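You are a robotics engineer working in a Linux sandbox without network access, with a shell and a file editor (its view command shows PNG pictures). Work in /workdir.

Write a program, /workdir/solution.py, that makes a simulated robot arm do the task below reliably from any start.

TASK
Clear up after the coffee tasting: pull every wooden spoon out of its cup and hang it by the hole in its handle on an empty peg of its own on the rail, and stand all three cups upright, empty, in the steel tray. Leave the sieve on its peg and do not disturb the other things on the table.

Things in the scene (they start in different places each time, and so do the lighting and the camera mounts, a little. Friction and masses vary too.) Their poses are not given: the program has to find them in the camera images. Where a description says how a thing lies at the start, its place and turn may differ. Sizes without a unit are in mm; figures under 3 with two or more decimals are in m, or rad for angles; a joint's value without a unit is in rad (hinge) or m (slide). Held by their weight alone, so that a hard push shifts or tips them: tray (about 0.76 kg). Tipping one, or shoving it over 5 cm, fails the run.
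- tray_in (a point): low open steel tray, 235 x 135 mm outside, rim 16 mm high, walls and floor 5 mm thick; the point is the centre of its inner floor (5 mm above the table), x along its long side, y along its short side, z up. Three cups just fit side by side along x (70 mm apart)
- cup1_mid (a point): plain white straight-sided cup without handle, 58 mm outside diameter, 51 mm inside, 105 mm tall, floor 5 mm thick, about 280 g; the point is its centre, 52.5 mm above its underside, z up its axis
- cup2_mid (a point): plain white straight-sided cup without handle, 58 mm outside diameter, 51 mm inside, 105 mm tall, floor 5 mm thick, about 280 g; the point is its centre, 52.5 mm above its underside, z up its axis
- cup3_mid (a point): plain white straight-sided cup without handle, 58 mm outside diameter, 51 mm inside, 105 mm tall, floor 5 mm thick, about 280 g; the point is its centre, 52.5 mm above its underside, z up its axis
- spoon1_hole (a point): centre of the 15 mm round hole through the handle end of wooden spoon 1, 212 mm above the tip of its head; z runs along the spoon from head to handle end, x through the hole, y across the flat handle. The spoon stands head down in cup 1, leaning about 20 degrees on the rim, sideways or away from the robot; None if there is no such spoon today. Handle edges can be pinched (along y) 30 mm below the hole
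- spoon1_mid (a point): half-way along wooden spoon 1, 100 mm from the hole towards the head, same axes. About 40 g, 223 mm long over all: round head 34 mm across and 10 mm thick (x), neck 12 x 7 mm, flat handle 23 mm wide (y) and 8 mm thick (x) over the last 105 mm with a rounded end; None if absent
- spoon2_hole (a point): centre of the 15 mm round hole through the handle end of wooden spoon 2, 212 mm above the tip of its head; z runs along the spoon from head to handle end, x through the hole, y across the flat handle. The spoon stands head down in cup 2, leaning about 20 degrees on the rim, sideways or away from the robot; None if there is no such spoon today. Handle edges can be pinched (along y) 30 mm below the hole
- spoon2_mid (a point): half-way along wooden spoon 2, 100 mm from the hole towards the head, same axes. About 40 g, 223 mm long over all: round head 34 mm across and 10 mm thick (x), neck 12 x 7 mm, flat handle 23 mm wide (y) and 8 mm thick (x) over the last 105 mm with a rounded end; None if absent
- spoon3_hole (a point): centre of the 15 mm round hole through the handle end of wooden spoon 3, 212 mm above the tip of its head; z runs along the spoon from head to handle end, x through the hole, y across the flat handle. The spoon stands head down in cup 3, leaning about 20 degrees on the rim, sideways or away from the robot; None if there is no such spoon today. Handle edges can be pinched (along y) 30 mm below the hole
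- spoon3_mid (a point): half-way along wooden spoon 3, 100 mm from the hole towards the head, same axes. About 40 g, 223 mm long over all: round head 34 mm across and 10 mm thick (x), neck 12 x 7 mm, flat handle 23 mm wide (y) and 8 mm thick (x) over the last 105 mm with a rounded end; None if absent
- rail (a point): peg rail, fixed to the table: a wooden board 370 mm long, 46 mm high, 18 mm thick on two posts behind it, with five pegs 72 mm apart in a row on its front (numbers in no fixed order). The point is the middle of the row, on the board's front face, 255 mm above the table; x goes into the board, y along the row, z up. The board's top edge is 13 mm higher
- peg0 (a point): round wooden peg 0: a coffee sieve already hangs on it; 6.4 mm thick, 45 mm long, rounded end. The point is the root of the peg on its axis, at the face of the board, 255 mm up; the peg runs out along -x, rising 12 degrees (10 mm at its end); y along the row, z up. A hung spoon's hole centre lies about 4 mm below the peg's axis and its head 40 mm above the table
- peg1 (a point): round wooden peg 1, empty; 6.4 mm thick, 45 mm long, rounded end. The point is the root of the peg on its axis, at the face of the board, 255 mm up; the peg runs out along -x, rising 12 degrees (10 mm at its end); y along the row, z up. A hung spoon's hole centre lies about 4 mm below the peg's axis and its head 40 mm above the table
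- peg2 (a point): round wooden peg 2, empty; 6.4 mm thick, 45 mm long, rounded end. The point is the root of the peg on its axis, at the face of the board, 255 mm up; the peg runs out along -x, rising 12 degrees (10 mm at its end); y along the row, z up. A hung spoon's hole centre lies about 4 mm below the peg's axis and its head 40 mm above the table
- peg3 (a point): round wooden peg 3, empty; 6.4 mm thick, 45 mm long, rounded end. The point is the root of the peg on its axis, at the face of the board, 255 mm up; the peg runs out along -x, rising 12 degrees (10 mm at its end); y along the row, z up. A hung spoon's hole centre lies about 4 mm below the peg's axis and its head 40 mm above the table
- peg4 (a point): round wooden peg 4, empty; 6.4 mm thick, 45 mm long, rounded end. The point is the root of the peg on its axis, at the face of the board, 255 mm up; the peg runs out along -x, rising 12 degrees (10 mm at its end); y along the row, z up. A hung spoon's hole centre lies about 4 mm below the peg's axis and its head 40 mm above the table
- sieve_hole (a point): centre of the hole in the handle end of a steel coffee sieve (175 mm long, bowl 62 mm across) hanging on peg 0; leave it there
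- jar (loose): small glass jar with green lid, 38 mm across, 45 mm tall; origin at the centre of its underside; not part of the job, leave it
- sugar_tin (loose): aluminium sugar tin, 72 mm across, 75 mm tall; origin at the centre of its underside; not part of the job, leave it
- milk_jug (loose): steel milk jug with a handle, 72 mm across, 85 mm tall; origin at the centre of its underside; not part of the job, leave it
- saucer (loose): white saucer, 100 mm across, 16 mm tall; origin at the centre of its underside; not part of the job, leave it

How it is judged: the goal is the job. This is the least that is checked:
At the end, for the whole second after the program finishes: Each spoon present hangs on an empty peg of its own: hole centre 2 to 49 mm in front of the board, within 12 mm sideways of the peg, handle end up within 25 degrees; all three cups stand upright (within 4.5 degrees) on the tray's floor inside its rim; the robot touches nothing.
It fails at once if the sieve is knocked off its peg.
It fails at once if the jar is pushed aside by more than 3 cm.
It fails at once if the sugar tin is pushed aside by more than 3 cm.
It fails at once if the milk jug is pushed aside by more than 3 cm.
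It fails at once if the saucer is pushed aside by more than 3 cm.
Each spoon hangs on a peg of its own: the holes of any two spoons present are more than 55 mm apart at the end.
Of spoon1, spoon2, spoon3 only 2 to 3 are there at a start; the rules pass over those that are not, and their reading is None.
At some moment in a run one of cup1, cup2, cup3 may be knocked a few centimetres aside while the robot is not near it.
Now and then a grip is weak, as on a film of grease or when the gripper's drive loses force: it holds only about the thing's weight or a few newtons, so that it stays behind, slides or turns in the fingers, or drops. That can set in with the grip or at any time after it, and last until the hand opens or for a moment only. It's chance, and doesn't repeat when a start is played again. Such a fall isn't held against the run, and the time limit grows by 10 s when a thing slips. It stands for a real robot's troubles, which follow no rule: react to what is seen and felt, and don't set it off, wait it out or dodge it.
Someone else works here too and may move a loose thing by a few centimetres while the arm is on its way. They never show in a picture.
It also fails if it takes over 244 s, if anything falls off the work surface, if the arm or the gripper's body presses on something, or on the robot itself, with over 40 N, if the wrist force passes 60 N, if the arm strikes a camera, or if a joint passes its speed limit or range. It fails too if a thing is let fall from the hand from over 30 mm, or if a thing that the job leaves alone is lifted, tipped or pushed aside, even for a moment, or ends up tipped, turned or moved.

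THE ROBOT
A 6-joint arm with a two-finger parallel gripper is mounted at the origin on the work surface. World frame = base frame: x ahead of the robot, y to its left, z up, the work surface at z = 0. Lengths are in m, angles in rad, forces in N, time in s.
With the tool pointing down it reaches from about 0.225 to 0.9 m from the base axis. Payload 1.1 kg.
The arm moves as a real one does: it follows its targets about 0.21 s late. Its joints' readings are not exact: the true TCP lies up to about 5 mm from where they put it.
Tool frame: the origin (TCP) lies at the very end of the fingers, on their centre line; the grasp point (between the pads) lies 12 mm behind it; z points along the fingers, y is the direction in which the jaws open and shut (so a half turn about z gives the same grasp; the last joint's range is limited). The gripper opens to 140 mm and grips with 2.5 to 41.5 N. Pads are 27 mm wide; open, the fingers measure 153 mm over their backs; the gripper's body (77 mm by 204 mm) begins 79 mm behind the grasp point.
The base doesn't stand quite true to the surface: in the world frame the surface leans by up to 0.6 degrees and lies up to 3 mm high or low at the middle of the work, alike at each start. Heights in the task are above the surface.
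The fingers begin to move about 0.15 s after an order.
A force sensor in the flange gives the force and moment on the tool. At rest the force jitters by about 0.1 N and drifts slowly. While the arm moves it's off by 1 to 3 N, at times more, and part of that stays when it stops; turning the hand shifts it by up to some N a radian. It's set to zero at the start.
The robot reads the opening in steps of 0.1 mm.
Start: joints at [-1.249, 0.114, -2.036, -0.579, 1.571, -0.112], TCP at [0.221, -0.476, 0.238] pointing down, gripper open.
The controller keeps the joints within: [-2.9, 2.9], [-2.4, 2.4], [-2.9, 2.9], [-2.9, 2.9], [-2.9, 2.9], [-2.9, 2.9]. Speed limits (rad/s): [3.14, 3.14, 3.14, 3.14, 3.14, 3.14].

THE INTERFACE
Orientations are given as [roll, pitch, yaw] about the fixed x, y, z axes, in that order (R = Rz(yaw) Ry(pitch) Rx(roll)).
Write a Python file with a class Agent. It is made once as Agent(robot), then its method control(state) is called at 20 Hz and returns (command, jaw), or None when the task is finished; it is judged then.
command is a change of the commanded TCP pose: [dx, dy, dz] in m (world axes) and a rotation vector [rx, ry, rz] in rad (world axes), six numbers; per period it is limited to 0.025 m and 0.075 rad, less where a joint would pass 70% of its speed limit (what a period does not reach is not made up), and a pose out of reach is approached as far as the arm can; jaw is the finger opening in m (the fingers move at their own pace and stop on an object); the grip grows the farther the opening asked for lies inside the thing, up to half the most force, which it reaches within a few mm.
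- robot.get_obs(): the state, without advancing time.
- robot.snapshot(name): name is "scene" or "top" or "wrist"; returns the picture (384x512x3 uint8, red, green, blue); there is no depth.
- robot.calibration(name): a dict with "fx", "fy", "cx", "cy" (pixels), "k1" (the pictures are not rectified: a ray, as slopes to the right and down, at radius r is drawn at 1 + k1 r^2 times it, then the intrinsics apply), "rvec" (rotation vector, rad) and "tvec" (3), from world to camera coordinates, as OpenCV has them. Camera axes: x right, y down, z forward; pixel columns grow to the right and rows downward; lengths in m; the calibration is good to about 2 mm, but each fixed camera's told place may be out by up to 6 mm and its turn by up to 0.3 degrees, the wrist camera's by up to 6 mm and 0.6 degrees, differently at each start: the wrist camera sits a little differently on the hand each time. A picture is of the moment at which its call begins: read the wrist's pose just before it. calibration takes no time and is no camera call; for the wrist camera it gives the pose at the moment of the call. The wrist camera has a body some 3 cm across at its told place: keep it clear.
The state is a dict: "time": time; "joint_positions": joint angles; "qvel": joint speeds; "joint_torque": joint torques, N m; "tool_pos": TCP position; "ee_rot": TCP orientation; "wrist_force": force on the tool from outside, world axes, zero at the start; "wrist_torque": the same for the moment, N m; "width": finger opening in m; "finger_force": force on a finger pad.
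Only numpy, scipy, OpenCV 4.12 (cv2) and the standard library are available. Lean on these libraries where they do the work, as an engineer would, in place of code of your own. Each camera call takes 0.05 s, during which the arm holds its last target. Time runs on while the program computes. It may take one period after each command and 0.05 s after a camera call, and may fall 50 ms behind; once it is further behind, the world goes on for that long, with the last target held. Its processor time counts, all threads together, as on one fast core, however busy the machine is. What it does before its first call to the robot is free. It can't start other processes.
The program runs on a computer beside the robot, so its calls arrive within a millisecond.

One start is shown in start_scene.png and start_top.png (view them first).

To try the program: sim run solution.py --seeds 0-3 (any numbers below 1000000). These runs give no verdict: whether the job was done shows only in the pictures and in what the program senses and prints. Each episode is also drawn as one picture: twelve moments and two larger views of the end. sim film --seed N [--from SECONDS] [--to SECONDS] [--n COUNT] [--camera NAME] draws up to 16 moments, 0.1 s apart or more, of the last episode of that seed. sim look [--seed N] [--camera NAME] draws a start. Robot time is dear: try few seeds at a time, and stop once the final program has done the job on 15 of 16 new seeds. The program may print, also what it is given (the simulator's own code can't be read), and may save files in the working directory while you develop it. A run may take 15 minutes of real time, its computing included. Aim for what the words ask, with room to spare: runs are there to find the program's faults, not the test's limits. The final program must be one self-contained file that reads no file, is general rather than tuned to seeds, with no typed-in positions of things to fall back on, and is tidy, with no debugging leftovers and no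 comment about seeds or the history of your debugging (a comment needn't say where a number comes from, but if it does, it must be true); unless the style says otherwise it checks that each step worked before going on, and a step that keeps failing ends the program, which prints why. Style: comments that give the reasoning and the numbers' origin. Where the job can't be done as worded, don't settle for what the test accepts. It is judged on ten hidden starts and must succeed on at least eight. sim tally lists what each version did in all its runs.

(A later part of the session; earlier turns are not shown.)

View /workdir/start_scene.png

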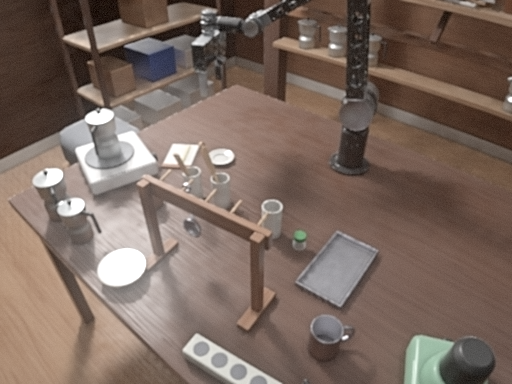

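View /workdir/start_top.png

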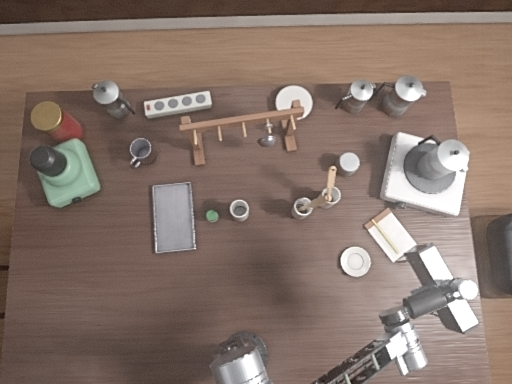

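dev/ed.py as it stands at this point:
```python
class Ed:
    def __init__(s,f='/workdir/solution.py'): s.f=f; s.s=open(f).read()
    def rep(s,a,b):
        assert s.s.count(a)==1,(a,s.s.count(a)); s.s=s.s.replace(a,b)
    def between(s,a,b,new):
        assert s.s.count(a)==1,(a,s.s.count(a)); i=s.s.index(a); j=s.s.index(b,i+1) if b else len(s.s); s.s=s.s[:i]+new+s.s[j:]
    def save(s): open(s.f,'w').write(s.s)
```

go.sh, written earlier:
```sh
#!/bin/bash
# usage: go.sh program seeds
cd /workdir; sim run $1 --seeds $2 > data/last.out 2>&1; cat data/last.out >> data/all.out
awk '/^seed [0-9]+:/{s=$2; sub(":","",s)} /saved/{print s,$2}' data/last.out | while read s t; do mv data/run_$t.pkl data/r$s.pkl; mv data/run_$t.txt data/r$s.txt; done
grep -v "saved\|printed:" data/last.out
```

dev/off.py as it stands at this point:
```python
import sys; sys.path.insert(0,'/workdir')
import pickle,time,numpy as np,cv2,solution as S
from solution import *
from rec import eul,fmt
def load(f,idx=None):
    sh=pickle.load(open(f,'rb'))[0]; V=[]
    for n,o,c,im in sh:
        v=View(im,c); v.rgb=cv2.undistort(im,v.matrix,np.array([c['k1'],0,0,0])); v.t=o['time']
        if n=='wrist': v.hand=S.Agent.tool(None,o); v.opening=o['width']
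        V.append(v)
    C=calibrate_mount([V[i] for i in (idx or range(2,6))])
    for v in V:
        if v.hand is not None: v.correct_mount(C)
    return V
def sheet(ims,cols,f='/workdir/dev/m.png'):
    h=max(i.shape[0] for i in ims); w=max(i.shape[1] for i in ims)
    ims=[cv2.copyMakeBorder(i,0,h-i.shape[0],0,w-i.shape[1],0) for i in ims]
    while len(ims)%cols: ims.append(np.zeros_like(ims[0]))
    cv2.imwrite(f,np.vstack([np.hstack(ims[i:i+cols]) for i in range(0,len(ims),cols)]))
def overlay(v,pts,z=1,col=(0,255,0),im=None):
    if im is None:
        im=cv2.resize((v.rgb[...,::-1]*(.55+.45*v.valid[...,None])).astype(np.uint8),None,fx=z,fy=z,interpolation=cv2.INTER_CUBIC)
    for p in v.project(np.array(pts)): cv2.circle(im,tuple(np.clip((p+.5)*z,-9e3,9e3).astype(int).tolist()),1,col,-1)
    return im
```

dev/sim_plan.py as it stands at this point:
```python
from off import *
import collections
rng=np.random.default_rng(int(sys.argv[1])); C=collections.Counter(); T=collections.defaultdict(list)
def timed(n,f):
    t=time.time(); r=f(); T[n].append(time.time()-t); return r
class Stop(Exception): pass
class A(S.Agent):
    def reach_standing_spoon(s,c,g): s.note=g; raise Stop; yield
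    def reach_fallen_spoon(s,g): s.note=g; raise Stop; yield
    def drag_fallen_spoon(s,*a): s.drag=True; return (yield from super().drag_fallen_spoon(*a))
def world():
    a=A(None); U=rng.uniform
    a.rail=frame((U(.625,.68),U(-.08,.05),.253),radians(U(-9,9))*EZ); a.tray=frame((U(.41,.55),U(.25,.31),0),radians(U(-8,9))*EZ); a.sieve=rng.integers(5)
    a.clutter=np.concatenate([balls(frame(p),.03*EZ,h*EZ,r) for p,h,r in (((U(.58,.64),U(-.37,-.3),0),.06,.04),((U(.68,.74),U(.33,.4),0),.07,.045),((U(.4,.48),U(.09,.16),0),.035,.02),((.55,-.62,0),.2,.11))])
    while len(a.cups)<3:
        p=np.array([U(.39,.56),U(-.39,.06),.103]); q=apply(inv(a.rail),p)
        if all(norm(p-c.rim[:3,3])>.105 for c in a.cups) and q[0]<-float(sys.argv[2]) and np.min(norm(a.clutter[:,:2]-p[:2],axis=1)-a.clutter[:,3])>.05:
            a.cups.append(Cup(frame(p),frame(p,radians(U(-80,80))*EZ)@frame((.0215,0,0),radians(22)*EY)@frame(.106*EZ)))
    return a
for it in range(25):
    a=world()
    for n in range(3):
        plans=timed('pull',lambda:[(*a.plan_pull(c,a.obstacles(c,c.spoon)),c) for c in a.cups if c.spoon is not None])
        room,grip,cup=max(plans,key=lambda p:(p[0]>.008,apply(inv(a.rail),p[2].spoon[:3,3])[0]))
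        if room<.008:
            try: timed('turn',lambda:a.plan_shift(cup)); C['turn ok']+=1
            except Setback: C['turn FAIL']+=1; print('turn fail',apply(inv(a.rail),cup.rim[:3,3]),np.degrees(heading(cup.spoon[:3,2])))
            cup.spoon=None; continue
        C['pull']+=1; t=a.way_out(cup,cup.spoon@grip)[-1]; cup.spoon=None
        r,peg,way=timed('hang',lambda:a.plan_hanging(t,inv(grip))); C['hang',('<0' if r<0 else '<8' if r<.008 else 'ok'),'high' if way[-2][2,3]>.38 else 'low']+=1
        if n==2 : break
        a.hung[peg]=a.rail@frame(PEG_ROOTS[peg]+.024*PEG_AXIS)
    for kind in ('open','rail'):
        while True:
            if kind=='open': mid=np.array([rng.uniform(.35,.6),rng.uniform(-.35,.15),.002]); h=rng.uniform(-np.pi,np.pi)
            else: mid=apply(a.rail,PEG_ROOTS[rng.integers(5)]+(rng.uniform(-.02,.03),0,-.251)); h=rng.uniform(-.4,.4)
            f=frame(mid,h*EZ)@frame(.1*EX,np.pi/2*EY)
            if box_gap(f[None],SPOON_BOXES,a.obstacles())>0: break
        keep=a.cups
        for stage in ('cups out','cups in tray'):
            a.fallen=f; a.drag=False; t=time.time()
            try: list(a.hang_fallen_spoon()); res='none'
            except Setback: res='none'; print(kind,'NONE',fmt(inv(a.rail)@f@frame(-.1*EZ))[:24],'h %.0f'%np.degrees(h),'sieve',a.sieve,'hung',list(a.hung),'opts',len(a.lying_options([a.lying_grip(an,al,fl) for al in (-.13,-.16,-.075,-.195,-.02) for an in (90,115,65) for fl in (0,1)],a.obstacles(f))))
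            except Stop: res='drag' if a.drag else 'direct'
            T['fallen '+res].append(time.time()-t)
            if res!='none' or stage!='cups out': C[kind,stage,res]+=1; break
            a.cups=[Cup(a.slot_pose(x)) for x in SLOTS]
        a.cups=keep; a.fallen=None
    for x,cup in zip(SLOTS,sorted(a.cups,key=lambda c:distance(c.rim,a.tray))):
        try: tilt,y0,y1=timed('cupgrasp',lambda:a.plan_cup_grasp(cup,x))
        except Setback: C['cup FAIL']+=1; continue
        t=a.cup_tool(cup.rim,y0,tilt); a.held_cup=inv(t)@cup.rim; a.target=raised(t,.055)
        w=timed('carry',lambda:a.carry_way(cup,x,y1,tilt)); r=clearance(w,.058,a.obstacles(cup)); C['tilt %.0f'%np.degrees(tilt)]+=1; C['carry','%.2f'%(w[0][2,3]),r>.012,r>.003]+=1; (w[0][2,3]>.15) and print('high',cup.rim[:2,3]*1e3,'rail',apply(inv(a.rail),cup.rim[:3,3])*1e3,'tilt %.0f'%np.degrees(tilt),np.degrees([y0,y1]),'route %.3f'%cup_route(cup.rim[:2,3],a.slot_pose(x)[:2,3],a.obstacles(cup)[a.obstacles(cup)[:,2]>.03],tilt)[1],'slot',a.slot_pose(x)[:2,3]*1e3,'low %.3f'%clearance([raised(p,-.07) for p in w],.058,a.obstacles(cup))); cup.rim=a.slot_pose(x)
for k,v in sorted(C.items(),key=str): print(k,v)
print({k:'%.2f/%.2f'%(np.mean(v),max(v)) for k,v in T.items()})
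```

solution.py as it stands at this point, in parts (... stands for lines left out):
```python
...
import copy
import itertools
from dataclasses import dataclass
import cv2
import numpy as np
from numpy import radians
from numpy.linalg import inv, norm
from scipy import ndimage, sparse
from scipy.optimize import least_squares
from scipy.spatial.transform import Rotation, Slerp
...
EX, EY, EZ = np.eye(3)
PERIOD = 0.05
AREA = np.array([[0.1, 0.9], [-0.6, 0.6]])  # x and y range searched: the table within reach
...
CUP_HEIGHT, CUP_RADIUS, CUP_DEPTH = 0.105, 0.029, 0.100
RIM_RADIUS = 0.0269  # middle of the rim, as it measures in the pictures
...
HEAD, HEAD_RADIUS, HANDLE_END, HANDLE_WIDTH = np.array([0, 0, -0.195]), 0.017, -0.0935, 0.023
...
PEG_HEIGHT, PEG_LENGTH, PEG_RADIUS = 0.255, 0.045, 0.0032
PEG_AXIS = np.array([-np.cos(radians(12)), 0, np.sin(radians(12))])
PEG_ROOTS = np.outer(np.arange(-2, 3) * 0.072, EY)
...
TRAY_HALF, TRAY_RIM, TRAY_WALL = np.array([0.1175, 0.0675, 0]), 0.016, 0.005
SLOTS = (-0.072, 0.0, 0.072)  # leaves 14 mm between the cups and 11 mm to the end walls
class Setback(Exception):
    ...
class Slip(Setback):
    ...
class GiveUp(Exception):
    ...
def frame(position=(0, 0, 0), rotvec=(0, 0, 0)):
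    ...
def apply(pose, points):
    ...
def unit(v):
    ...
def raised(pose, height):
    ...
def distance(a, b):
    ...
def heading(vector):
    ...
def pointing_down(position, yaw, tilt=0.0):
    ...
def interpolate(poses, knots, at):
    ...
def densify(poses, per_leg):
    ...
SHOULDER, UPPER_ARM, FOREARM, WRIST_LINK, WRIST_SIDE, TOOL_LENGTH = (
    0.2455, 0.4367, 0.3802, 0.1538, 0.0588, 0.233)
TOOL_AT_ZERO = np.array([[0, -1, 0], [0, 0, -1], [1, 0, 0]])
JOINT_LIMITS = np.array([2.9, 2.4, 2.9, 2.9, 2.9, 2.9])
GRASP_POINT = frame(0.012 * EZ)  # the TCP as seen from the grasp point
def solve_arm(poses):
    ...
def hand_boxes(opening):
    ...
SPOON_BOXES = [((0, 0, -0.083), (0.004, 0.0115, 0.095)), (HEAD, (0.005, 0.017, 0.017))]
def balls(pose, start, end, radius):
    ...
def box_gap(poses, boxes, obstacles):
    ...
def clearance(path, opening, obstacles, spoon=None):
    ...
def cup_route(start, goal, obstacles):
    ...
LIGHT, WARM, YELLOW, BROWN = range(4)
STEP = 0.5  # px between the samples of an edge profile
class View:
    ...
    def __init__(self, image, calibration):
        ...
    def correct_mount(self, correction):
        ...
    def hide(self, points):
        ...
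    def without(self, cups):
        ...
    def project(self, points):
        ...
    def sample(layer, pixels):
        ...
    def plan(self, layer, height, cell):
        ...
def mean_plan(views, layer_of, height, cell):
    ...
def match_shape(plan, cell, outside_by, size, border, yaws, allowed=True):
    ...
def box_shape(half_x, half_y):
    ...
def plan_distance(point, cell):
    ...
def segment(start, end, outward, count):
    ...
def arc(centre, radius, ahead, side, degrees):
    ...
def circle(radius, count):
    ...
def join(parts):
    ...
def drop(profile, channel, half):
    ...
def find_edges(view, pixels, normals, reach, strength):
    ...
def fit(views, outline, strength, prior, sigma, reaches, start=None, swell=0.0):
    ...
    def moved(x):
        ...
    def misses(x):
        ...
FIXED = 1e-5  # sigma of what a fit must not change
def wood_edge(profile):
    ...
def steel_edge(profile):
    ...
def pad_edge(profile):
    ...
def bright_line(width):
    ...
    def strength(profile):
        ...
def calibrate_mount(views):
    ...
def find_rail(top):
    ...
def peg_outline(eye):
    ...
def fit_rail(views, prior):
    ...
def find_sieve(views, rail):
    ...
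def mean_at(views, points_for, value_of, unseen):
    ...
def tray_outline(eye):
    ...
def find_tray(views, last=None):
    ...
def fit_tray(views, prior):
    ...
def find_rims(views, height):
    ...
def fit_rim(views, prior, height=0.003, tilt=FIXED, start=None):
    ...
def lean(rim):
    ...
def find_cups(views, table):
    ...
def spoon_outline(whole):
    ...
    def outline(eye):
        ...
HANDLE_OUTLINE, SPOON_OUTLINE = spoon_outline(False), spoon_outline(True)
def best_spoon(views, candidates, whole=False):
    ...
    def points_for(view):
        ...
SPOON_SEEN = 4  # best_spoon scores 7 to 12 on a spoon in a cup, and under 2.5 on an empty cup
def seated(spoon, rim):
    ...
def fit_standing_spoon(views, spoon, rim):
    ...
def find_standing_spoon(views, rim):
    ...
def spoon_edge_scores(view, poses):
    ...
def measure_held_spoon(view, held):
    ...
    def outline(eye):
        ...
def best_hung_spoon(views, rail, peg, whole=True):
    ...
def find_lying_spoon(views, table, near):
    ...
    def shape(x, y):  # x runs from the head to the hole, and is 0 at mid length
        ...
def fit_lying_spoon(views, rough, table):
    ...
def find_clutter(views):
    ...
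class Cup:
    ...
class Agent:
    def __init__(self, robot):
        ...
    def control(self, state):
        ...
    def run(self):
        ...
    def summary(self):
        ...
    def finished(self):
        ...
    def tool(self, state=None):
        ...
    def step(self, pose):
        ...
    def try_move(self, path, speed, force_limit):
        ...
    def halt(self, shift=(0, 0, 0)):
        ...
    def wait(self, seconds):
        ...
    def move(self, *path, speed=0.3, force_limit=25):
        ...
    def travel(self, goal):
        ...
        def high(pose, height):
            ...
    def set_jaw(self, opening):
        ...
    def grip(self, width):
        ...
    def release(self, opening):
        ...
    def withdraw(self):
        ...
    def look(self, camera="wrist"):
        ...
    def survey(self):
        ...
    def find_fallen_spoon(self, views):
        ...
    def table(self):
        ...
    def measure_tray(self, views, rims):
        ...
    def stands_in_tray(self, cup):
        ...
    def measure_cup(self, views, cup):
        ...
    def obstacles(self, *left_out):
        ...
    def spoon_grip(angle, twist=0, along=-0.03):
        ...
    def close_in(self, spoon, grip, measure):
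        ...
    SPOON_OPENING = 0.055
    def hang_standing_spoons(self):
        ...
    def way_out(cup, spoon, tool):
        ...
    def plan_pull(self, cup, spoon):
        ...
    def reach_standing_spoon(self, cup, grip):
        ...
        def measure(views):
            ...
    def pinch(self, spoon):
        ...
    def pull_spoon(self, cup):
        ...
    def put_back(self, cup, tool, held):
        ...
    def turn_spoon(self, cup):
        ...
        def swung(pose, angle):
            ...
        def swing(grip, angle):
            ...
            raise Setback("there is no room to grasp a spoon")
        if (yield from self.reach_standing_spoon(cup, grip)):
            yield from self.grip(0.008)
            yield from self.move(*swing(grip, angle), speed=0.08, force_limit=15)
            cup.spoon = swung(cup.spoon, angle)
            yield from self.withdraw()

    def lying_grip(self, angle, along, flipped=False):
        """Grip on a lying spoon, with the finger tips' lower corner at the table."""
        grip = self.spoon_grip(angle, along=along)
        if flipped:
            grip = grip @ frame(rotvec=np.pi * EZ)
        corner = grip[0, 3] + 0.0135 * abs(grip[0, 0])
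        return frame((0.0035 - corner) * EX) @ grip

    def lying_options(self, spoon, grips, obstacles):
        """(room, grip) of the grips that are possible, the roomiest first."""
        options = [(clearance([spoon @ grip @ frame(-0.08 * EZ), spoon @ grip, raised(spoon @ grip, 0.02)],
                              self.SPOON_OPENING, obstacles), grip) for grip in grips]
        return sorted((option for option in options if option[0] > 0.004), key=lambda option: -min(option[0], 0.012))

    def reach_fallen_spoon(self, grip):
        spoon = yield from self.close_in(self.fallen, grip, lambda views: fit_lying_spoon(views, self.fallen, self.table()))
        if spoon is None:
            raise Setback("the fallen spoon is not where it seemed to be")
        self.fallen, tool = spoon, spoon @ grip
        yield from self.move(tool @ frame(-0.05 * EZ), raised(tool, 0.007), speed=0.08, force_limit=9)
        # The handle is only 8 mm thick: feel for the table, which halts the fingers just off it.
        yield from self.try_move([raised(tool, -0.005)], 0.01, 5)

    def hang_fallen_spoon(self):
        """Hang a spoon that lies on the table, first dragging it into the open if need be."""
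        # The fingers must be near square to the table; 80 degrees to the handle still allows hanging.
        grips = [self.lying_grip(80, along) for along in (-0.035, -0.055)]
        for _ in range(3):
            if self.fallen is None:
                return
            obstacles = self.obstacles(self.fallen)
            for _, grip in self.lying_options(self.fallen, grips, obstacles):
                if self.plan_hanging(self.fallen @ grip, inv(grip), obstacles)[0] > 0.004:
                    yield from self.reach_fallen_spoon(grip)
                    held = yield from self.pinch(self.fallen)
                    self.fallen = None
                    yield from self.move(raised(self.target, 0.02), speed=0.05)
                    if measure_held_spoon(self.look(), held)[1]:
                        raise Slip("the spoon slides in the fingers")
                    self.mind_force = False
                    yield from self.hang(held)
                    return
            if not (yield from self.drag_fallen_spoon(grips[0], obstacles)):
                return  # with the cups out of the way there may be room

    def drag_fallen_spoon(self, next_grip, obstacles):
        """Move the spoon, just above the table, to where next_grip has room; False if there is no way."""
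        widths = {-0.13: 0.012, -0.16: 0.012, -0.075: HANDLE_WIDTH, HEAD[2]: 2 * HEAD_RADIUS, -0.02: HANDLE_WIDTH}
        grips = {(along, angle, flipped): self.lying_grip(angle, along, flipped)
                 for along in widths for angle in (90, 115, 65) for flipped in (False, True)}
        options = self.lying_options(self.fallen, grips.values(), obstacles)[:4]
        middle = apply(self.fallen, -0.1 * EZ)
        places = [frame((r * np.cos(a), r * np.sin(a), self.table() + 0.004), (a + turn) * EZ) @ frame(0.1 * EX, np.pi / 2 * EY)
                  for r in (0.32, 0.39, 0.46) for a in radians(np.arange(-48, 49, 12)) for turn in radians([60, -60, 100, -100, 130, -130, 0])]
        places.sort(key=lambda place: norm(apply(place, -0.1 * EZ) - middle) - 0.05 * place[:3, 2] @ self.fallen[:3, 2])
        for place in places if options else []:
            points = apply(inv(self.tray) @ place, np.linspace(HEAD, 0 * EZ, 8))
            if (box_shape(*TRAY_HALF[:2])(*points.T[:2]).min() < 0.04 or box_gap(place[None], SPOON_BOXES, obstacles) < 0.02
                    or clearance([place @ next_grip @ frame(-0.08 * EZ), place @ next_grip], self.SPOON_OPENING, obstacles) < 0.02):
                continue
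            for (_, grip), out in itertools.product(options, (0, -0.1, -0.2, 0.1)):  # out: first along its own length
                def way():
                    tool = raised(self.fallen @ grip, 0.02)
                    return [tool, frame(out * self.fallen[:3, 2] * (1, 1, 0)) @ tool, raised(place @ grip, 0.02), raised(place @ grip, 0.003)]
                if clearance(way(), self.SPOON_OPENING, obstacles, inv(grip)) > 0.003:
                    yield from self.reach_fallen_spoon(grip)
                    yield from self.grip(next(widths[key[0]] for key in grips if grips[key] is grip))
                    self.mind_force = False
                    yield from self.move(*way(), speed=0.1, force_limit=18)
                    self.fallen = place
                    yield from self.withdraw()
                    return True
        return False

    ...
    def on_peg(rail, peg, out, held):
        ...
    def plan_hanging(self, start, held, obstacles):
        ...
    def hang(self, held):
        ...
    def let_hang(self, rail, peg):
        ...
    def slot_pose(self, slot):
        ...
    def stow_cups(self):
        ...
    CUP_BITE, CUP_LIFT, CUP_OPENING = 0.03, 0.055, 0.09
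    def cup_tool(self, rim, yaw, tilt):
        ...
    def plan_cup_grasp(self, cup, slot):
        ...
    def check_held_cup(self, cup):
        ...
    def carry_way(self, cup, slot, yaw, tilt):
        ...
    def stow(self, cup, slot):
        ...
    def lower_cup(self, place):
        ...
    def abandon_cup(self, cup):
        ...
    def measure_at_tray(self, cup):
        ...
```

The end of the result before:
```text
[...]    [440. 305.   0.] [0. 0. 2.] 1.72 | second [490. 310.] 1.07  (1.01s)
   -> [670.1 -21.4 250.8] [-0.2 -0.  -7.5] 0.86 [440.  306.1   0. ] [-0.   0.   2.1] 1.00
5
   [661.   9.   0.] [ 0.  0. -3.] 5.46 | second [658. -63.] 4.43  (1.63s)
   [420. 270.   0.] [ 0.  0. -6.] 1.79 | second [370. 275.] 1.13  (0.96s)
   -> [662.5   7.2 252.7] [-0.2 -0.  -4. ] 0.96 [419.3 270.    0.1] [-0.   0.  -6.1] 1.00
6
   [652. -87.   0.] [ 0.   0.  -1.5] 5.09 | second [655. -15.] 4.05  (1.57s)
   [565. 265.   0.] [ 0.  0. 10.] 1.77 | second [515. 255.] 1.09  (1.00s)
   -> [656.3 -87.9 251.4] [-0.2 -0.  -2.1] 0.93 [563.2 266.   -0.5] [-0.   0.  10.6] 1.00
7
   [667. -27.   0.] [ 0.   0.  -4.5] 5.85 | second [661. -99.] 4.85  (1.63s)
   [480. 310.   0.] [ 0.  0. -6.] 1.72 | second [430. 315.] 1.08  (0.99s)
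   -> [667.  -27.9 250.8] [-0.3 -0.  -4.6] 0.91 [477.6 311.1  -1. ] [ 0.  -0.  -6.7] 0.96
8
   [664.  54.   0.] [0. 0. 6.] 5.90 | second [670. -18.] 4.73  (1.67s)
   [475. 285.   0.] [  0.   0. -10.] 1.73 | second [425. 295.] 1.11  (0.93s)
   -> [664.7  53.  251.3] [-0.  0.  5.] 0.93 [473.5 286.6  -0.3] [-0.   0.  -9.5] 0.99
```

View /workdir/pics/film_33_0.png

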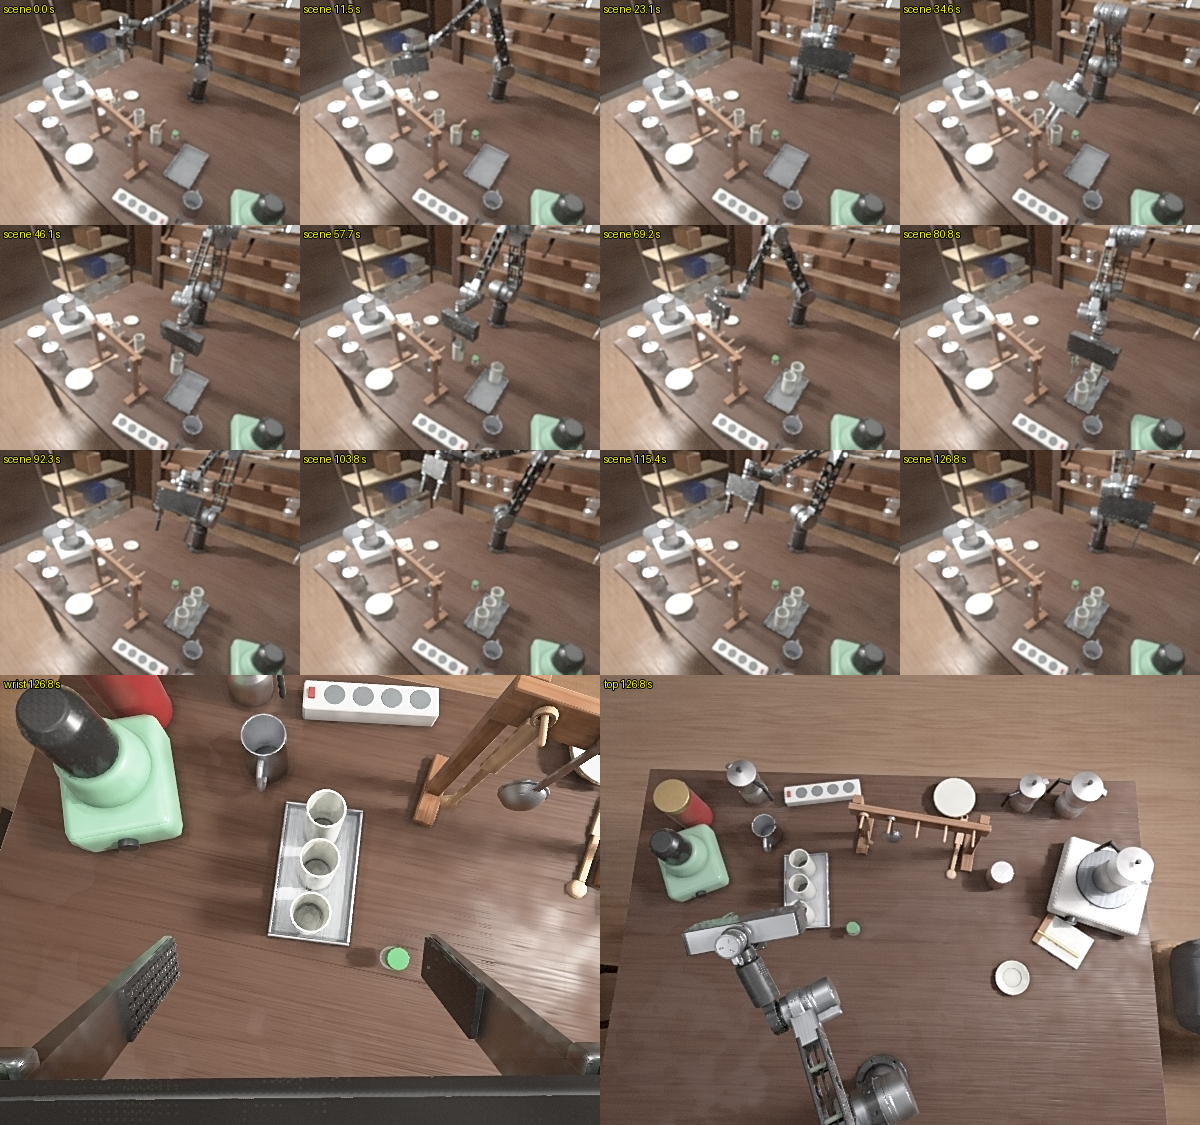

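```bash
cd /workdir && sed -i 's/radians(np.arange(-30, 31, 1.5)))\[0\], PEG/radians(np.arange(-30, 31, 2)))[0], PEG/' solution.py && cd dev && cat >> off.py <<'E'
class Replay(S.Agent):
    """Runs surveys on recorded pictures."""
    def __init__(s,f):
        super().__init__(None); s.V=load(f); s.mount=None
        s.tops=[i for i,v in enumerate(s.V) if v.hand is None][::2]
    def move(s,*a,**k): return; yield
    def travel(s,*a,**k): return; yield
    def look(s,cam='wrist'):
        return s.fix.pop(0) if cam!='wrist' else s.wr.pop(0)
    def redo(s,n,old=False):
        i=s.tops[n]; s.fix=s.V[i:i+2]; s.wr=s.V[i-4:i] if old and n else s.V[i+2:i+6]; s.target=s.wr[-1].hand
        cm,cv=S.calibrate_mount,View.correct_mount; S.calibrate_mount=lambda v:np.eye(4); View.correct_mount=lambda *a:None
        list(s.survey()); S.calibrate_mount,View.correct_mount=cm,cv
    def draw(s,f='/workdir/dev/m.png',extra=()):
        im=np.full((900,1300,3),255,np.uint8)
        for x,y,z,r in sorted(s.obstacles().tolist(),key=lambda b:b[2]): cv2.circle(im,(int(650-y*1e3),int(950-x*1e3)),int(r*1e3),(int(z*900),60,int(255-z*900)),1)
        cv2.imwrite(f,im)
E
cat > t9.py <<'E'
from off import *
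a=Replay('../data/r0.pkl'); a.redo(0,True); a.last_spoon_place=np.array([.58,-.22,.3]); a.redo(2,True); a.draw()
ob=a.obstacles(a.fallen); print(len(ob))
for al in (-.16,-.195):
  for an in (115,135):
    for fl in (0,1):
      t=a.fallen@a.lying_grip(an,al,fl); print(al,an,fl,*['%.3f'%clearance([backed(t),t,raised(t,.02)],o,ob) for o in (.055,.045,.03)], solve_arm(t[None])[0])
E
python3 -W ignore t9.py
```

View /workdir/dev/m.png

```text
1321
-0.16 115 0 -0.011 -0.011 -0.011 [[-0.4  0.9 -2.  -1.7  1.7 -0.2]]
-0.16 115 1 -1.000 -1.000 -1.000 [[-0.4  0.9 -2.  -1.7  1.7  3. ]]
-0.16 135 0 -0.007 -0.004 0.003 [[-0.4  1.1 -2.  -2.2  1.7 -0.2]]
-0.16 135 1 -1.000 -1.000 -1.000 [[-0.4  1.1 -2.  -2.2  1.7  3. ]]
-0.195 115 0 -0.002 0.001 0.001 [[-0.4  0.8 -2.1 -1.7  1.7 -0.2]]
-0.195 115 1 -1.000 -1.000 -1.000 [[-0.4  0.8 -2.1 -1.7  1.7  2.9]]
-0.195 135 0 -0.002 0.001 0.007 [[-0.5  1.1 -2.1 -2.3  1.7 -0.2]]
-0.195 135 1 -1.000 -1.000 -1.000 [[-0.5  1.1 -2.1 -2.3  1.7  3. ]]
```

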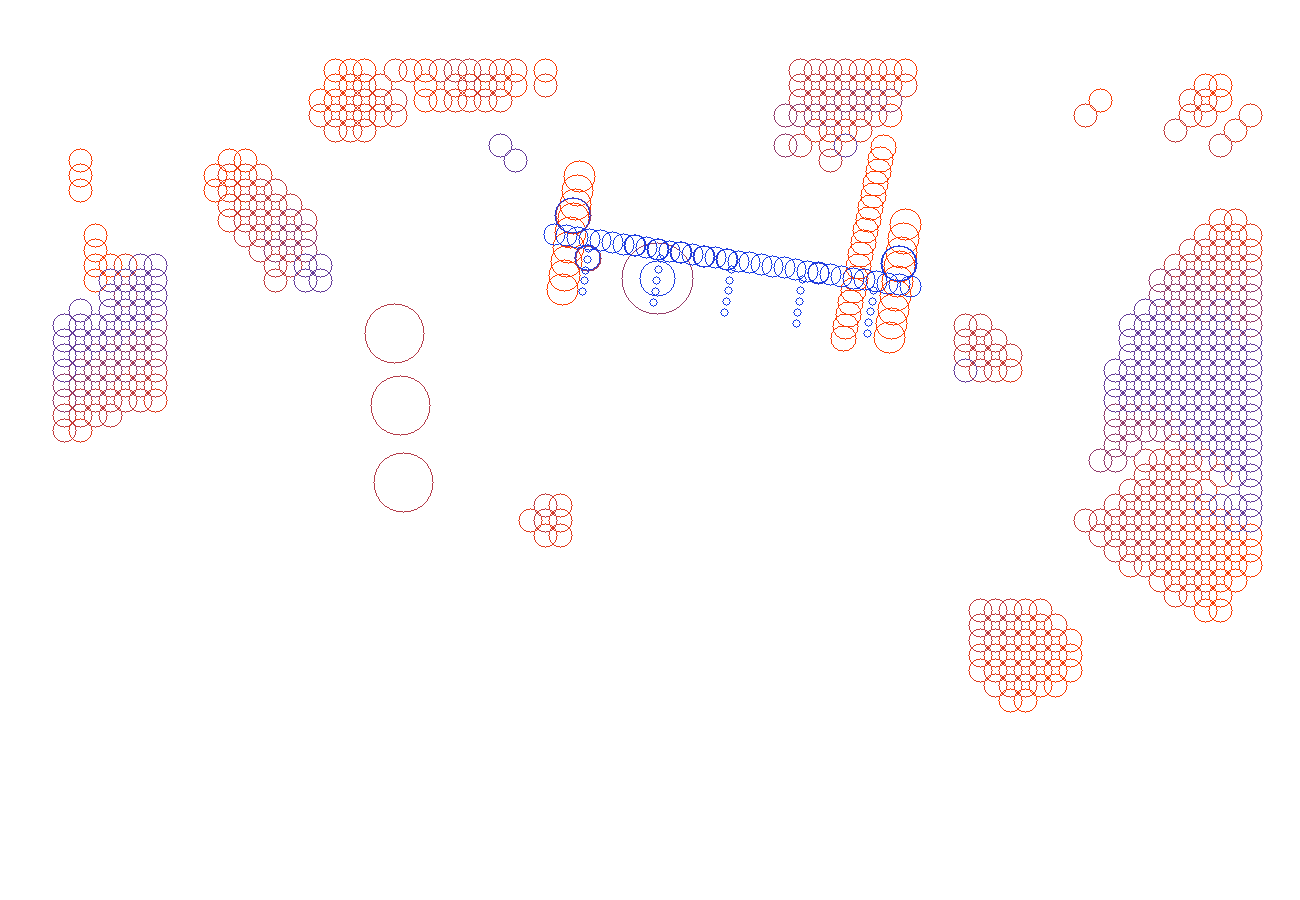

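```bash
cd /workdir && python3 - <<'E'
import sys,re; sys.path.insert(0,'dev')
from ed import Ed
e=Ed()
e.between("    def lying_grip(","    def lift_fallen_spoon",'''    def lying_grip(self, angle, along, flipped=False):
        """Grip on a lying spoon, with the finger tips' lower corner at the table."""
        grip = self.spoon_grip(angle, along=along) @ frame(rotvec=flipped * np.pi * EZ)
        corner = grip[0, 3] + 0.0135 * abs(grip[0, 0])
        return frame((0.0035 - corner) * EX) @ grip

    def lying_options(self, grips, obstacles):
        """Those (grip, width) on the fallen spoon that are possible, the roomiest first."""
        tools = [self.fallen @ grip for grip, _ in grips]
        rooms = [min(clearance([backed(tool), tool, raised(tool, 0.02)], width + 0.016, obstacles), 0.012)
                 for tool, (_, width) in zip(tools, grips)]
        return [grips[i] for i in np.argsort(np.negative(rooms), kind="stable") if rooms[i] > 0]

    def reach_fallen_spoon(self, grip, width):
        spoon = yield from self.close_in(self.fallen, grip, lambda views: fit_lying_spoon(views, self.fallen, self.table()))
        if spoon is None:
            raise Setback("the fallen spoon is not where it seemed to be")
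        self.fallen, tool, self.jaw = spoon, spoon @ grip, width + 0.016
        yield from self.move(backed(tool, 0.05), raised(tool, 0.007), speed=0.08, force_limit=9)
        # The handle is only 8 mm thick: feel for the table, which halts the fingers just off it.
        yield from self.try_move([raised(tool, -0.005)], 0.01, 5)

    def hang_fallen_spoon(self):
        """Hang a spoon that lies on the table, first dragging it into the open if need be."""
        # The fingers must be near square to the table; 80 degrees to the handle still allows hanging.
        grips = [(self.lying_grip(80, along), HANDLE_WIDTH) for along in (-0.035, -0.055)]
        for _ in range(3):
            if self.fallen is None:
                return
            obstacles = self.obstacles(self.fallen)
            for grip, width in self.lying_options(grips, obstacles):
                if self.plan_hanging(self.fallen @ grip, inv(grip), self.fallen)[0] > 0.004:
                    yield from self.reach_fallen_spoon(grip, width)
                    yield from self.hang((yield from self.lift_fallen_spoon()))
                    return
            # Mostly it is the cups that are in the way: they go first, unless the spoon takes up the tray.
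            if self.cups_to_stow() and self.outside_tray(apply(self.fallen, np.linspace(HEAD, 0 * EZ, 8))).min() > -0.01:
                return
            yield from self.drag_fallen_spoon(grips[0][0], obstacles)

''')
e.between("        grips = [(self.lying_grip(angle, along, flipped), width)","        lying = frame(",'''        grips = self.lying_options([(self.lying_grip(angle, along, flipped), width) for along, width in widths.items()
                                    for angle in (90, 115, 65, 135) for flipped in (False, True)], obstacles)[:4]
''')
e.rep("enough = min(0.003, box_gap(raised(self.fallen, 0.02)[None], SPOON_BOXES, obstacles) - 0.002)  # it may touch things","enough = min(0.002, box_gap(raised(self.fallen, 0.02)[None], SPOON_BOXES, obstacles) - 0.002)  # it may touch things")
e.rep("clearance(self.drag_way(grip, detour, place), SPOON_OPENING,","clearance(self.drag_way(grip, detour, place), width,")
e.rep("        yield from self.reach_fallen_spoon(grip)\n        yield from self.grip(width)","        yield from self.reach_fallen_spoon(grip, width)\n        yield from self.grip(width)")
e.save()
E
cd dev; sed -i 's/def reach_fallen_spoon(s,g)/def reach_fallen_spoon(s,g,w)/; s/len(a.lying_options(\[a.lying_grip(an,al,fl) for/len(a.lying_options([(a.lying_grip(an,al,fl),.02) for/' sim_plan.py
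sed -i "s/^def eul(T)/import warnings; warnings.simplefilter('ignore')\ndef eul(T)/" rec.py
cat >> t9.py <<'E'
g,w,d,p=a.plan_drag(a.lying_grip(80,-.035),ob); print(fmt(g),w,d,fmt(p))
E
python3 -W ignore t9.py | tail -1; cd ..; dev/go.sh dev/drop.py 0,7,8,9
```

```text
[  -6.    -0.  -151.5] [ -0. -45. 180.] 0.012 [ 0. -0. -0.] [516.9 -21.3   0.3] [-48.  90.   0.]
seed 0: ran (139.47 s, 9.93 s of it while the program computed)
  peaks (forces smoothed over 0.04 s; joint_speed as a share of its limit): {'wrist_N': 10.02, 'joint_speed': 0.54}; upsets: ['cup1 knocked at 50.5 s']
    5.5 #5 survey: sieve 3 hung [] cups [([480, -127, 103], None), ([489, -322, 101], 70), ([524, 34, 103], 70)] clutter 1123 in tray [] fallen None
    15.2 #9 LET GO at [ 585.5 -216.4  308.7] [178.4 -47.7   1.9]
    15.4 #9 FORCE DROP 3.6 s after grip, z 280
    16 s: the thing slipped out of the fingers
    22.6 #15 survey: sieve 3 hung [] cups [([489, -322, 101], None), ([480, -127, 103], None), ([524, 34, 103], 76)] clutter 1118 in tray [] fallen ('[ 755.3 -210.1    0.4] [174.6  87.8 163.7]', -10)
    86.9 #44 survey: sieve 3 hung [4] cups [([615, 256, 107], None), ([544, 250, 108], None), ([467, 247, 108], None)] clutter 1105 in tray [[71.0, 0.0, 107.0], [-0.0, 1.0, 107.0]] fallen ('[ 755.6 -210.2    0.6] [175.1  87.8 164.3]', -10)
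    102.8 #55 survey: sieve 3 hung [4] cups [([615, 256, 108], None), ([544, 250, 108], None), ([480, 247, 111], None)] clutter 1120 in tray [[72.0, -0.0, 106.0], [0.0, 1.0, 107.0], [-63.0, 3.0, 110.0]] fallen ('[ 755.5 -210.2    0.4] [176.2  87.8 165.3]', -10)
    102.8 #55 DRAG
    137.8 #71 survey: sieve 3 hung [0, 4] cups [([615, 256, 108], None), ([544, 250, 108], None), ([480, 247, 110], None)] clutter 1141 in tray [[73.0, -0.0, 106.0], [1.0, 0.0, 106.0], [-62.0, 3.0, 109.0]] fallen None
    Done after 138 s: 2 of 2 spoons hang, 3 cups stand, 3 of them in the tray.
seed 7: stopped at 206.06 s: the program stopped with an error, or used up its computing time (206.06 s, 22.41 s of it while the program computed)
  peaks (forces smoothed over 0.04 s; joint_speed as a share of its limit): {'wrist_N': 41.54, 'joint_speed': 0.5}; upsets: ['cup2 knocked at 27.1 s']
    Traceback (most recent call last):
      File "/workdir/dev/drop.py", line 11, in control
        r=super().control(st)
      File "/workdir/dev/rec.py", line 37, in control
    OSError: [Errno 27] File too large
    5.5 #5 survey: sieve 4 hung [] cups [([528, -223, 103], 40), ([421, -315, 105], -92), ([499, 29, 104], None)] clutter 1083 in tray [] fallen None
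    14.2 #9 LET GO at [ 585.8 -166.9  298. ] [178.1 -48.3  -2.8]
    14.4 #9 FORCE DROP 3.1 s after grip, z 259
    15 s: the thing slipped out of the fingers
    21.6 #15 survey: sieve 4 hung [] cups [([528, -223, 103], None), ([421, -315, 105], -90), ([499, 29, 104], None)] clutter 1088 in tray [] fallen ('[ 715.1 -308.3    2.2] [-177.7   85.2  142.5]', -39)
    82 s: the cup slides in the fingers
    89.2 #47 survey: sieve 4 hung [0] cups [([419, -317, 105], None), ([408, 324, 103], None), ([477, 312, 106], None)] clutter 1089 in tray [[-70.0, 2.0, 106.0], [0.0, -2.0, 109.0]] fallen ('[ 716.2 -306.2    0.1] [-178.8   84.5  142.1]', -39)
    103 s: the cup slides in the fingers
    109.6 #56 survey: sieve 4 hung [0] cups [([455, 197, 103], None), ([477, 312, 106], None), ([408, 324, 103], None)] clutter 1083 in tray [[1.0, -1.0, 110.0], [-69.0, 2.0, 107.0]] fallen ('[ 716.1 -306.3    0.5] [-179.4   84.7  141.4]', -39)
    115.6 #57 FORCE DROP 0.7 s after grip, z 102
    117 s: the grip has gone weak
    123.5 #63 survey: sieve 4 hung [0] cups [([458, 197, 103], None), ([477, 312, 106], None), ([408, 324, 103], None)] clutter 1082 in tray [[1.0, -1.0, 110.0], [-69.0, 2.0, 107.0]] fallen ('[ 716.6 -306.6   -0.2] [-177.8   85.   142.9]', -39)
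    142.1 #74 survey: sieve 4 hung [0] cups [([477, 312, 106], None), ([546, 303, 105], None), ([408, 324, 103], None)] clutter 1084 in tray [[0.0, -2.0, 111.0], [70.0, -2.0, 110.0], [-69.0, 2.0, 108.0]] fallen ('[ 716.5 -306.4    0.1] [-178.5   84.9  142.3]', -39)
    142.1 #74 DRAG
    147 s: the fallen spoon is not where it seemed to be
    153.6 #82 survey: sieve 4 hung [0] cups [([477, 312, 106], None), ([546, 303, 105], None), ([408, 324, 103], None)] clutter 1118 in tray [[1.0, -2.0, 110.0], [71.0, -2.0, 110.0], [-69.0, 2.0, 107.0]] fallen ('[ 716.5 -306.7    0.1] [-178.1   84.3  142.7]', -39)
    153.6 #82 DRAG
    158 s: the fallen spoon is not where it seemed to be
    165.1 #90 survey: sieve 4 hung [0] cups [([477, 312, 106], None), ([546, 303, 105], None), ([408, 324, 103], None)] clutter 1110 in tray [[1.0, -2.0, 110.0], [71.0, -1.0, 109.0], [-69.0, 2.0, 107.0]] fallen ('[ 715.7 -306.6    0.5] [-178.1   85.   142.4]', -39)
    165.1 #90 DRAG
    173 s: the fingers did not close on the thing
    180.5 #98 survey: sieve 4 hung [0] cups [([477, 312, 106], None), ([546, 303, 105], None), ([408, 324, 103], None)] clutter 1112 in tray [[1.0, -1.0, 110.0], [71.0, -1.0, 109.0], [-69.0, 2.0, 107.0]] fallen ('[ 717.4 -307.1   -0.4] [-177.4   84.3  143.4]', -39)
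    180.5 #98 DRAG
    181 s: the fallen spoon is out of the hand's reach
    190.2 #104 survey: sieve 4 hung [0] cups [([477, 312, 106], None), ([546, 303, 105], None), ([408, 324, 103], None)] clutter 1087 in tray [[1.0, -1.0, 109.0], [71.0, -1.0, 108.0], [-69.0, 2.0, 106.0]] fallen ('[ 716.4 -306.4    0.4] [-179.6   84.8  141.2]', -39)
    190.2 #104 DRAG
    198 s: the fingers did not close on the thing
    204.7 #112 survey: sieve 4 hung [0] cups [([477, 312, 106], None), ([546, 303, 105], None), ([408, 324, 103], None)] clutter 1118 in tray [[1.0, -1.0, 110.0], [71.0, -1.0, 109.0], [-69.0, 2.0, 106.0]] fallen ('[ 716.9 -306.8   -0.2] [-178.4   84.4  142.4]', -39)
    Stopped after 205 s: five tries in a row have brought no progress; 1 of 2 spoons hang, 3 cups stand, 3 of them in the tray.
seed 8: ran (100.96 s, 15.16 s of it while the program computed)
  peaks (forces smoothed over 0.04 s; joint_speed as a share of its limit): {'wrist_N': 10.07, 'joint_speed': 0.53}; upsets: ['cup3 knocked at 14.0 s', 'tray was moved 16 mm at 46.2 s']
    5.4 #5 survey: sieve 0 hung [] cups [([446, -185, 102], 84), ([403, -288, 101], 45), ([453, 33, 103], 74)] clutter 1090 in tray [] fallen None
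    11.6 #8 FORCE DROP 0.2 s after grip, z 165
    12 s: the grip has gone weak
    19.5 #14 survey: sieve 0 hung [] cups [([408, -231, 103], 42), ([453, 33, 103], 77), ([446, -185, 103], 84)] clutter 1106 in tray [] fallen None
    29.3 #19 LET GO at [587.6 118.4 232.6] [179.9 -49.4   6.2]
    29.5 #19 FORCE DROP 4.5 s after grip, z 231
    30 s: the thing slipped out of the fingers
    36.7 #25 survey: sieve 0 hung [] cups [([408, -231, 103], 43), ([453, 34, 103], None), ([446, -185, 103], 84)] clutter 1086 in tray [] fallen ('[793.8  93.9   3.1] [ -7.   89.8 -13.5]', -6)
    51 s: the cup does not stand in its place in the tray
    57.7 #36 survey: sieve 0 hung [] cups [([408, -231, 103], 43), ([446, -185, 103], 84), ([413, 311, 104], None)] clutter 1076 in tray [[-66.0, -1.0, 104.0]] fallen ('[794.1  93.9   3.2] [-11.8  89.8 -18.3]', -6)
    57.7 #36 SHIFT
    58 s: there is no room to grasp a spoon
    65.9 #42 survey: sieve 0 hung [] cups [([408, -232, 103], 42), ([446, -185, 103], 84), ([414, 311, 104], None)] clutter 1087 in tray [[-67.0, -1.0, 104.0]] fallen ('[794.   93.9   3. ] [-20.6  89.8 -27.1]', -6)
    65.9 #42 SHIFT
    66 s: there is no room to grasp a spoon
    74.0 #48 survey: sieve 0 hung [] cups [([408, -231, 103], 43), ([446, -185, 103], 84), ([414, 311, 104], None)] clutter 1082 in tray [[-67.0, -0.0, 103.0]] fallen ('[794.1  93.9   3.2] [-20.1  89.8 -26.5]', -6)
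    74.0 #48 SHIFT
    74 s: there is no room to grasp a spoon
    82.1 #54 survey: sieve 0 hung [] cups [([408, -232, 103], 42), ([446, -185, 103], 85), ([414, 311, 104], None)] clutter 1088 in tray [[-67.0, -0.0, 103.0]] fallen ('[793.9  93.9   3. ] [-23.8  89.8 -30.3]', -6)
    82.1 #54 SHIFT
    82 s: there is no room to grasp a spoon
    90.1 #60 survey: sieve 0 hung [] cups [([408, -231, 103], 43), ([446, -185, 103], 84), ([414, 311, 104], None)] clutter 1080 in tray [[-67.0, -0.0, 103.0]] fallen ('[794.1  93.9   3.1] [-24.6  89.8 -31. ]', -6)
    90.1 #60 SHIFT
    90 s: there is no room to grasp a spoon
    98.1 #66 survey: sieve 0 hung [] cups [([408, -232, 103], 42), ([446, -185, 103], 85), ([414, 311, 104], None)] clutter 1088 in tray [[-67.0, 0.0, 102.0]] fallen ('[794.   93.9   3. ] [ -4.1  89.9 -10.6]', -6)
    Stopped after 98 s: five tries in a row have brought no progress; 0 of 3 spoons hang, 3 cups stand, 1 of them in the tray.
seed 9: ran (146.71 s, 14.26 s of it while the program computed)
  peaks (forces smoothed over 0.04 s; joint_speed as a share of its limit): {'wrist_N': 9.59, 'joint_speed': 0.54}; upsets: ['cup3 knocked at 35.2 s', 'tray was moved 22 mm at 62.8 s']
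    5.5 #5 survey: sieve 3 hung [] cups [([443, -376, 102], 46), ([467, -149, 101], 90), ([446, -33, 102], 24)] clutter 1183 in tray [] fallen None
    15.7 #10 LET GO at [637.  -55.5 228. ] [178.8 -42.2  -4.4]
    15.9 #11 FORCE DROP 4.7 s after grip, z 228
    16 s: the thing slipped out of the fingers
    23.2 #17 survey: sieve 3 hung [] cups [([443, -375, 102], 46), ([467, -149, 102], 91), ([447, -33, 102], None)] clutter 1168 in tray [] fallen ('[837.6 -90.4   3.6] [156.5  89.8 147. ]', -9)
    105.8 #56 survey: sieve 3 hung [0, 2] cups [([492, 310, 107], None), ([361, 299, 105], None), ([420, 302, 106], None)] clutter 1182 in tray [[73.0, -2.0, 107.0], [-59.0, 3.0, 105.0], [0.0, -1.0, 106.0]] fallen ('[838.2 -90.8   3.6] [114.9  89.6 105.2]', -9)
    105.8 #56 DRAG
    106 s: the fallen spoon is out of the hand's reach
    113.6 #62 survey: sieve 3 hung [0, 2] cups [([492, 310, 107], None), ([361, 299, 105], None), ([420, 303, 106], None)] clutter 1223 in tray [[73.0, -2.0, 107.0], [-59.0, 3.0, 105.0], [0.0, -0.0, 106.0]] fallen ('[838.1 -90.6   3.9] [72.7 89.9 63.2]', -9)
    113.6 #62 DRAG
    114 s: the fallen spoon is out of the hand's reach
    121.2 #68 survey: sieve 3 hung [0, 2] cups [([492, 310, 107], None), ([361, 299, 105], None), ([420, 303, 106], None)] clutter 1206 in tray [[73.0, -2.0, 107.0], [-59.0, 3.0, 105.0], [0.0, -0.0, 106.0]] fallen ('[838.1 -90.7   3.6] [126.6  89.8 116.9]', -9)
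    121.2 #68 DRAG
    121 s: the fallen spoon is out of the hand's reach
    128.8 #74 survey: sieve 3 hung [0, 2] cups [([492, 310, 107], None), ([361, 299, 105], None), ([420, 303, 106], None)] clutter 1217 in tray [[73.0, -2.0, 107.0], [-59.0, 3.0, 105.0], [1.0, -0.0, 107.0]] fallen ('[838.2 -90.6   3.8] [59.9 89.8 50.3]', -9)
    128.8 #74 DRAG
    129 s: the fallen spoon is out of the hand's reach
    136.3 #80 survey: sieve 3 hung [0, 2] cups [([492, 310, 107], None), ([361, 299, 105], None), ([420, 303, 106], None)] clutter 1217 in tray [[73.0, -2.0, 107.0], [-59.0, 3.0, 105.0], [1.0, -0.0, 106.0]] fallen ('[838.2 -90.7   3.5] [119.5  89.7 109.9]', -9)
    136.3 #80 DRAG
    136 s: the fallen spoon is out of the hand's reach
    144.0 #86 survey: sieve 3 hung [0, 2] cups [([492, 310, 107], None), ([361, 299, 105], None), ([420, 303, 106], None)] clutter 1213 in tray [[73.0, -2.0, 108.0], [-59.0, 3.0, 105.0], [1.0, -0.0, 107.0]] fallen ('[838.4 -90.6   3.9] [66.6 89.8 57. ]', -9)
    Stopped after 144 s: five tries in a row have brought no progress; 2 of 3 spoons hang, 3 cups stand, 3 of them in the tray.
seed 0 drawn, picture: /workdir/pics/film_37_0.png
seed 7 drawn, picture: /workdir/pics/film_37_7.png
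seed 8 drawn, picture: /workdir/pics/film_37_8.png
seed 9 drawn, picture: /workdir/pics/film_37_9.png
4 run
mv: cannot stat 'data/run_open(f'\''/workdir/data/run_{tag}.txt'\'','\''w'\'').write('\''n'\''.join(s.lines)+'\''n'\'');.pkl': No such file or directory
mv: cannot stat 'data/run_open(f'\''/workdir/data/run_{tag}.txt'\'','\''w'\'').write('\''n'\''.join(s.lines)+'\''n'\'');.txt': No such file or directory
```

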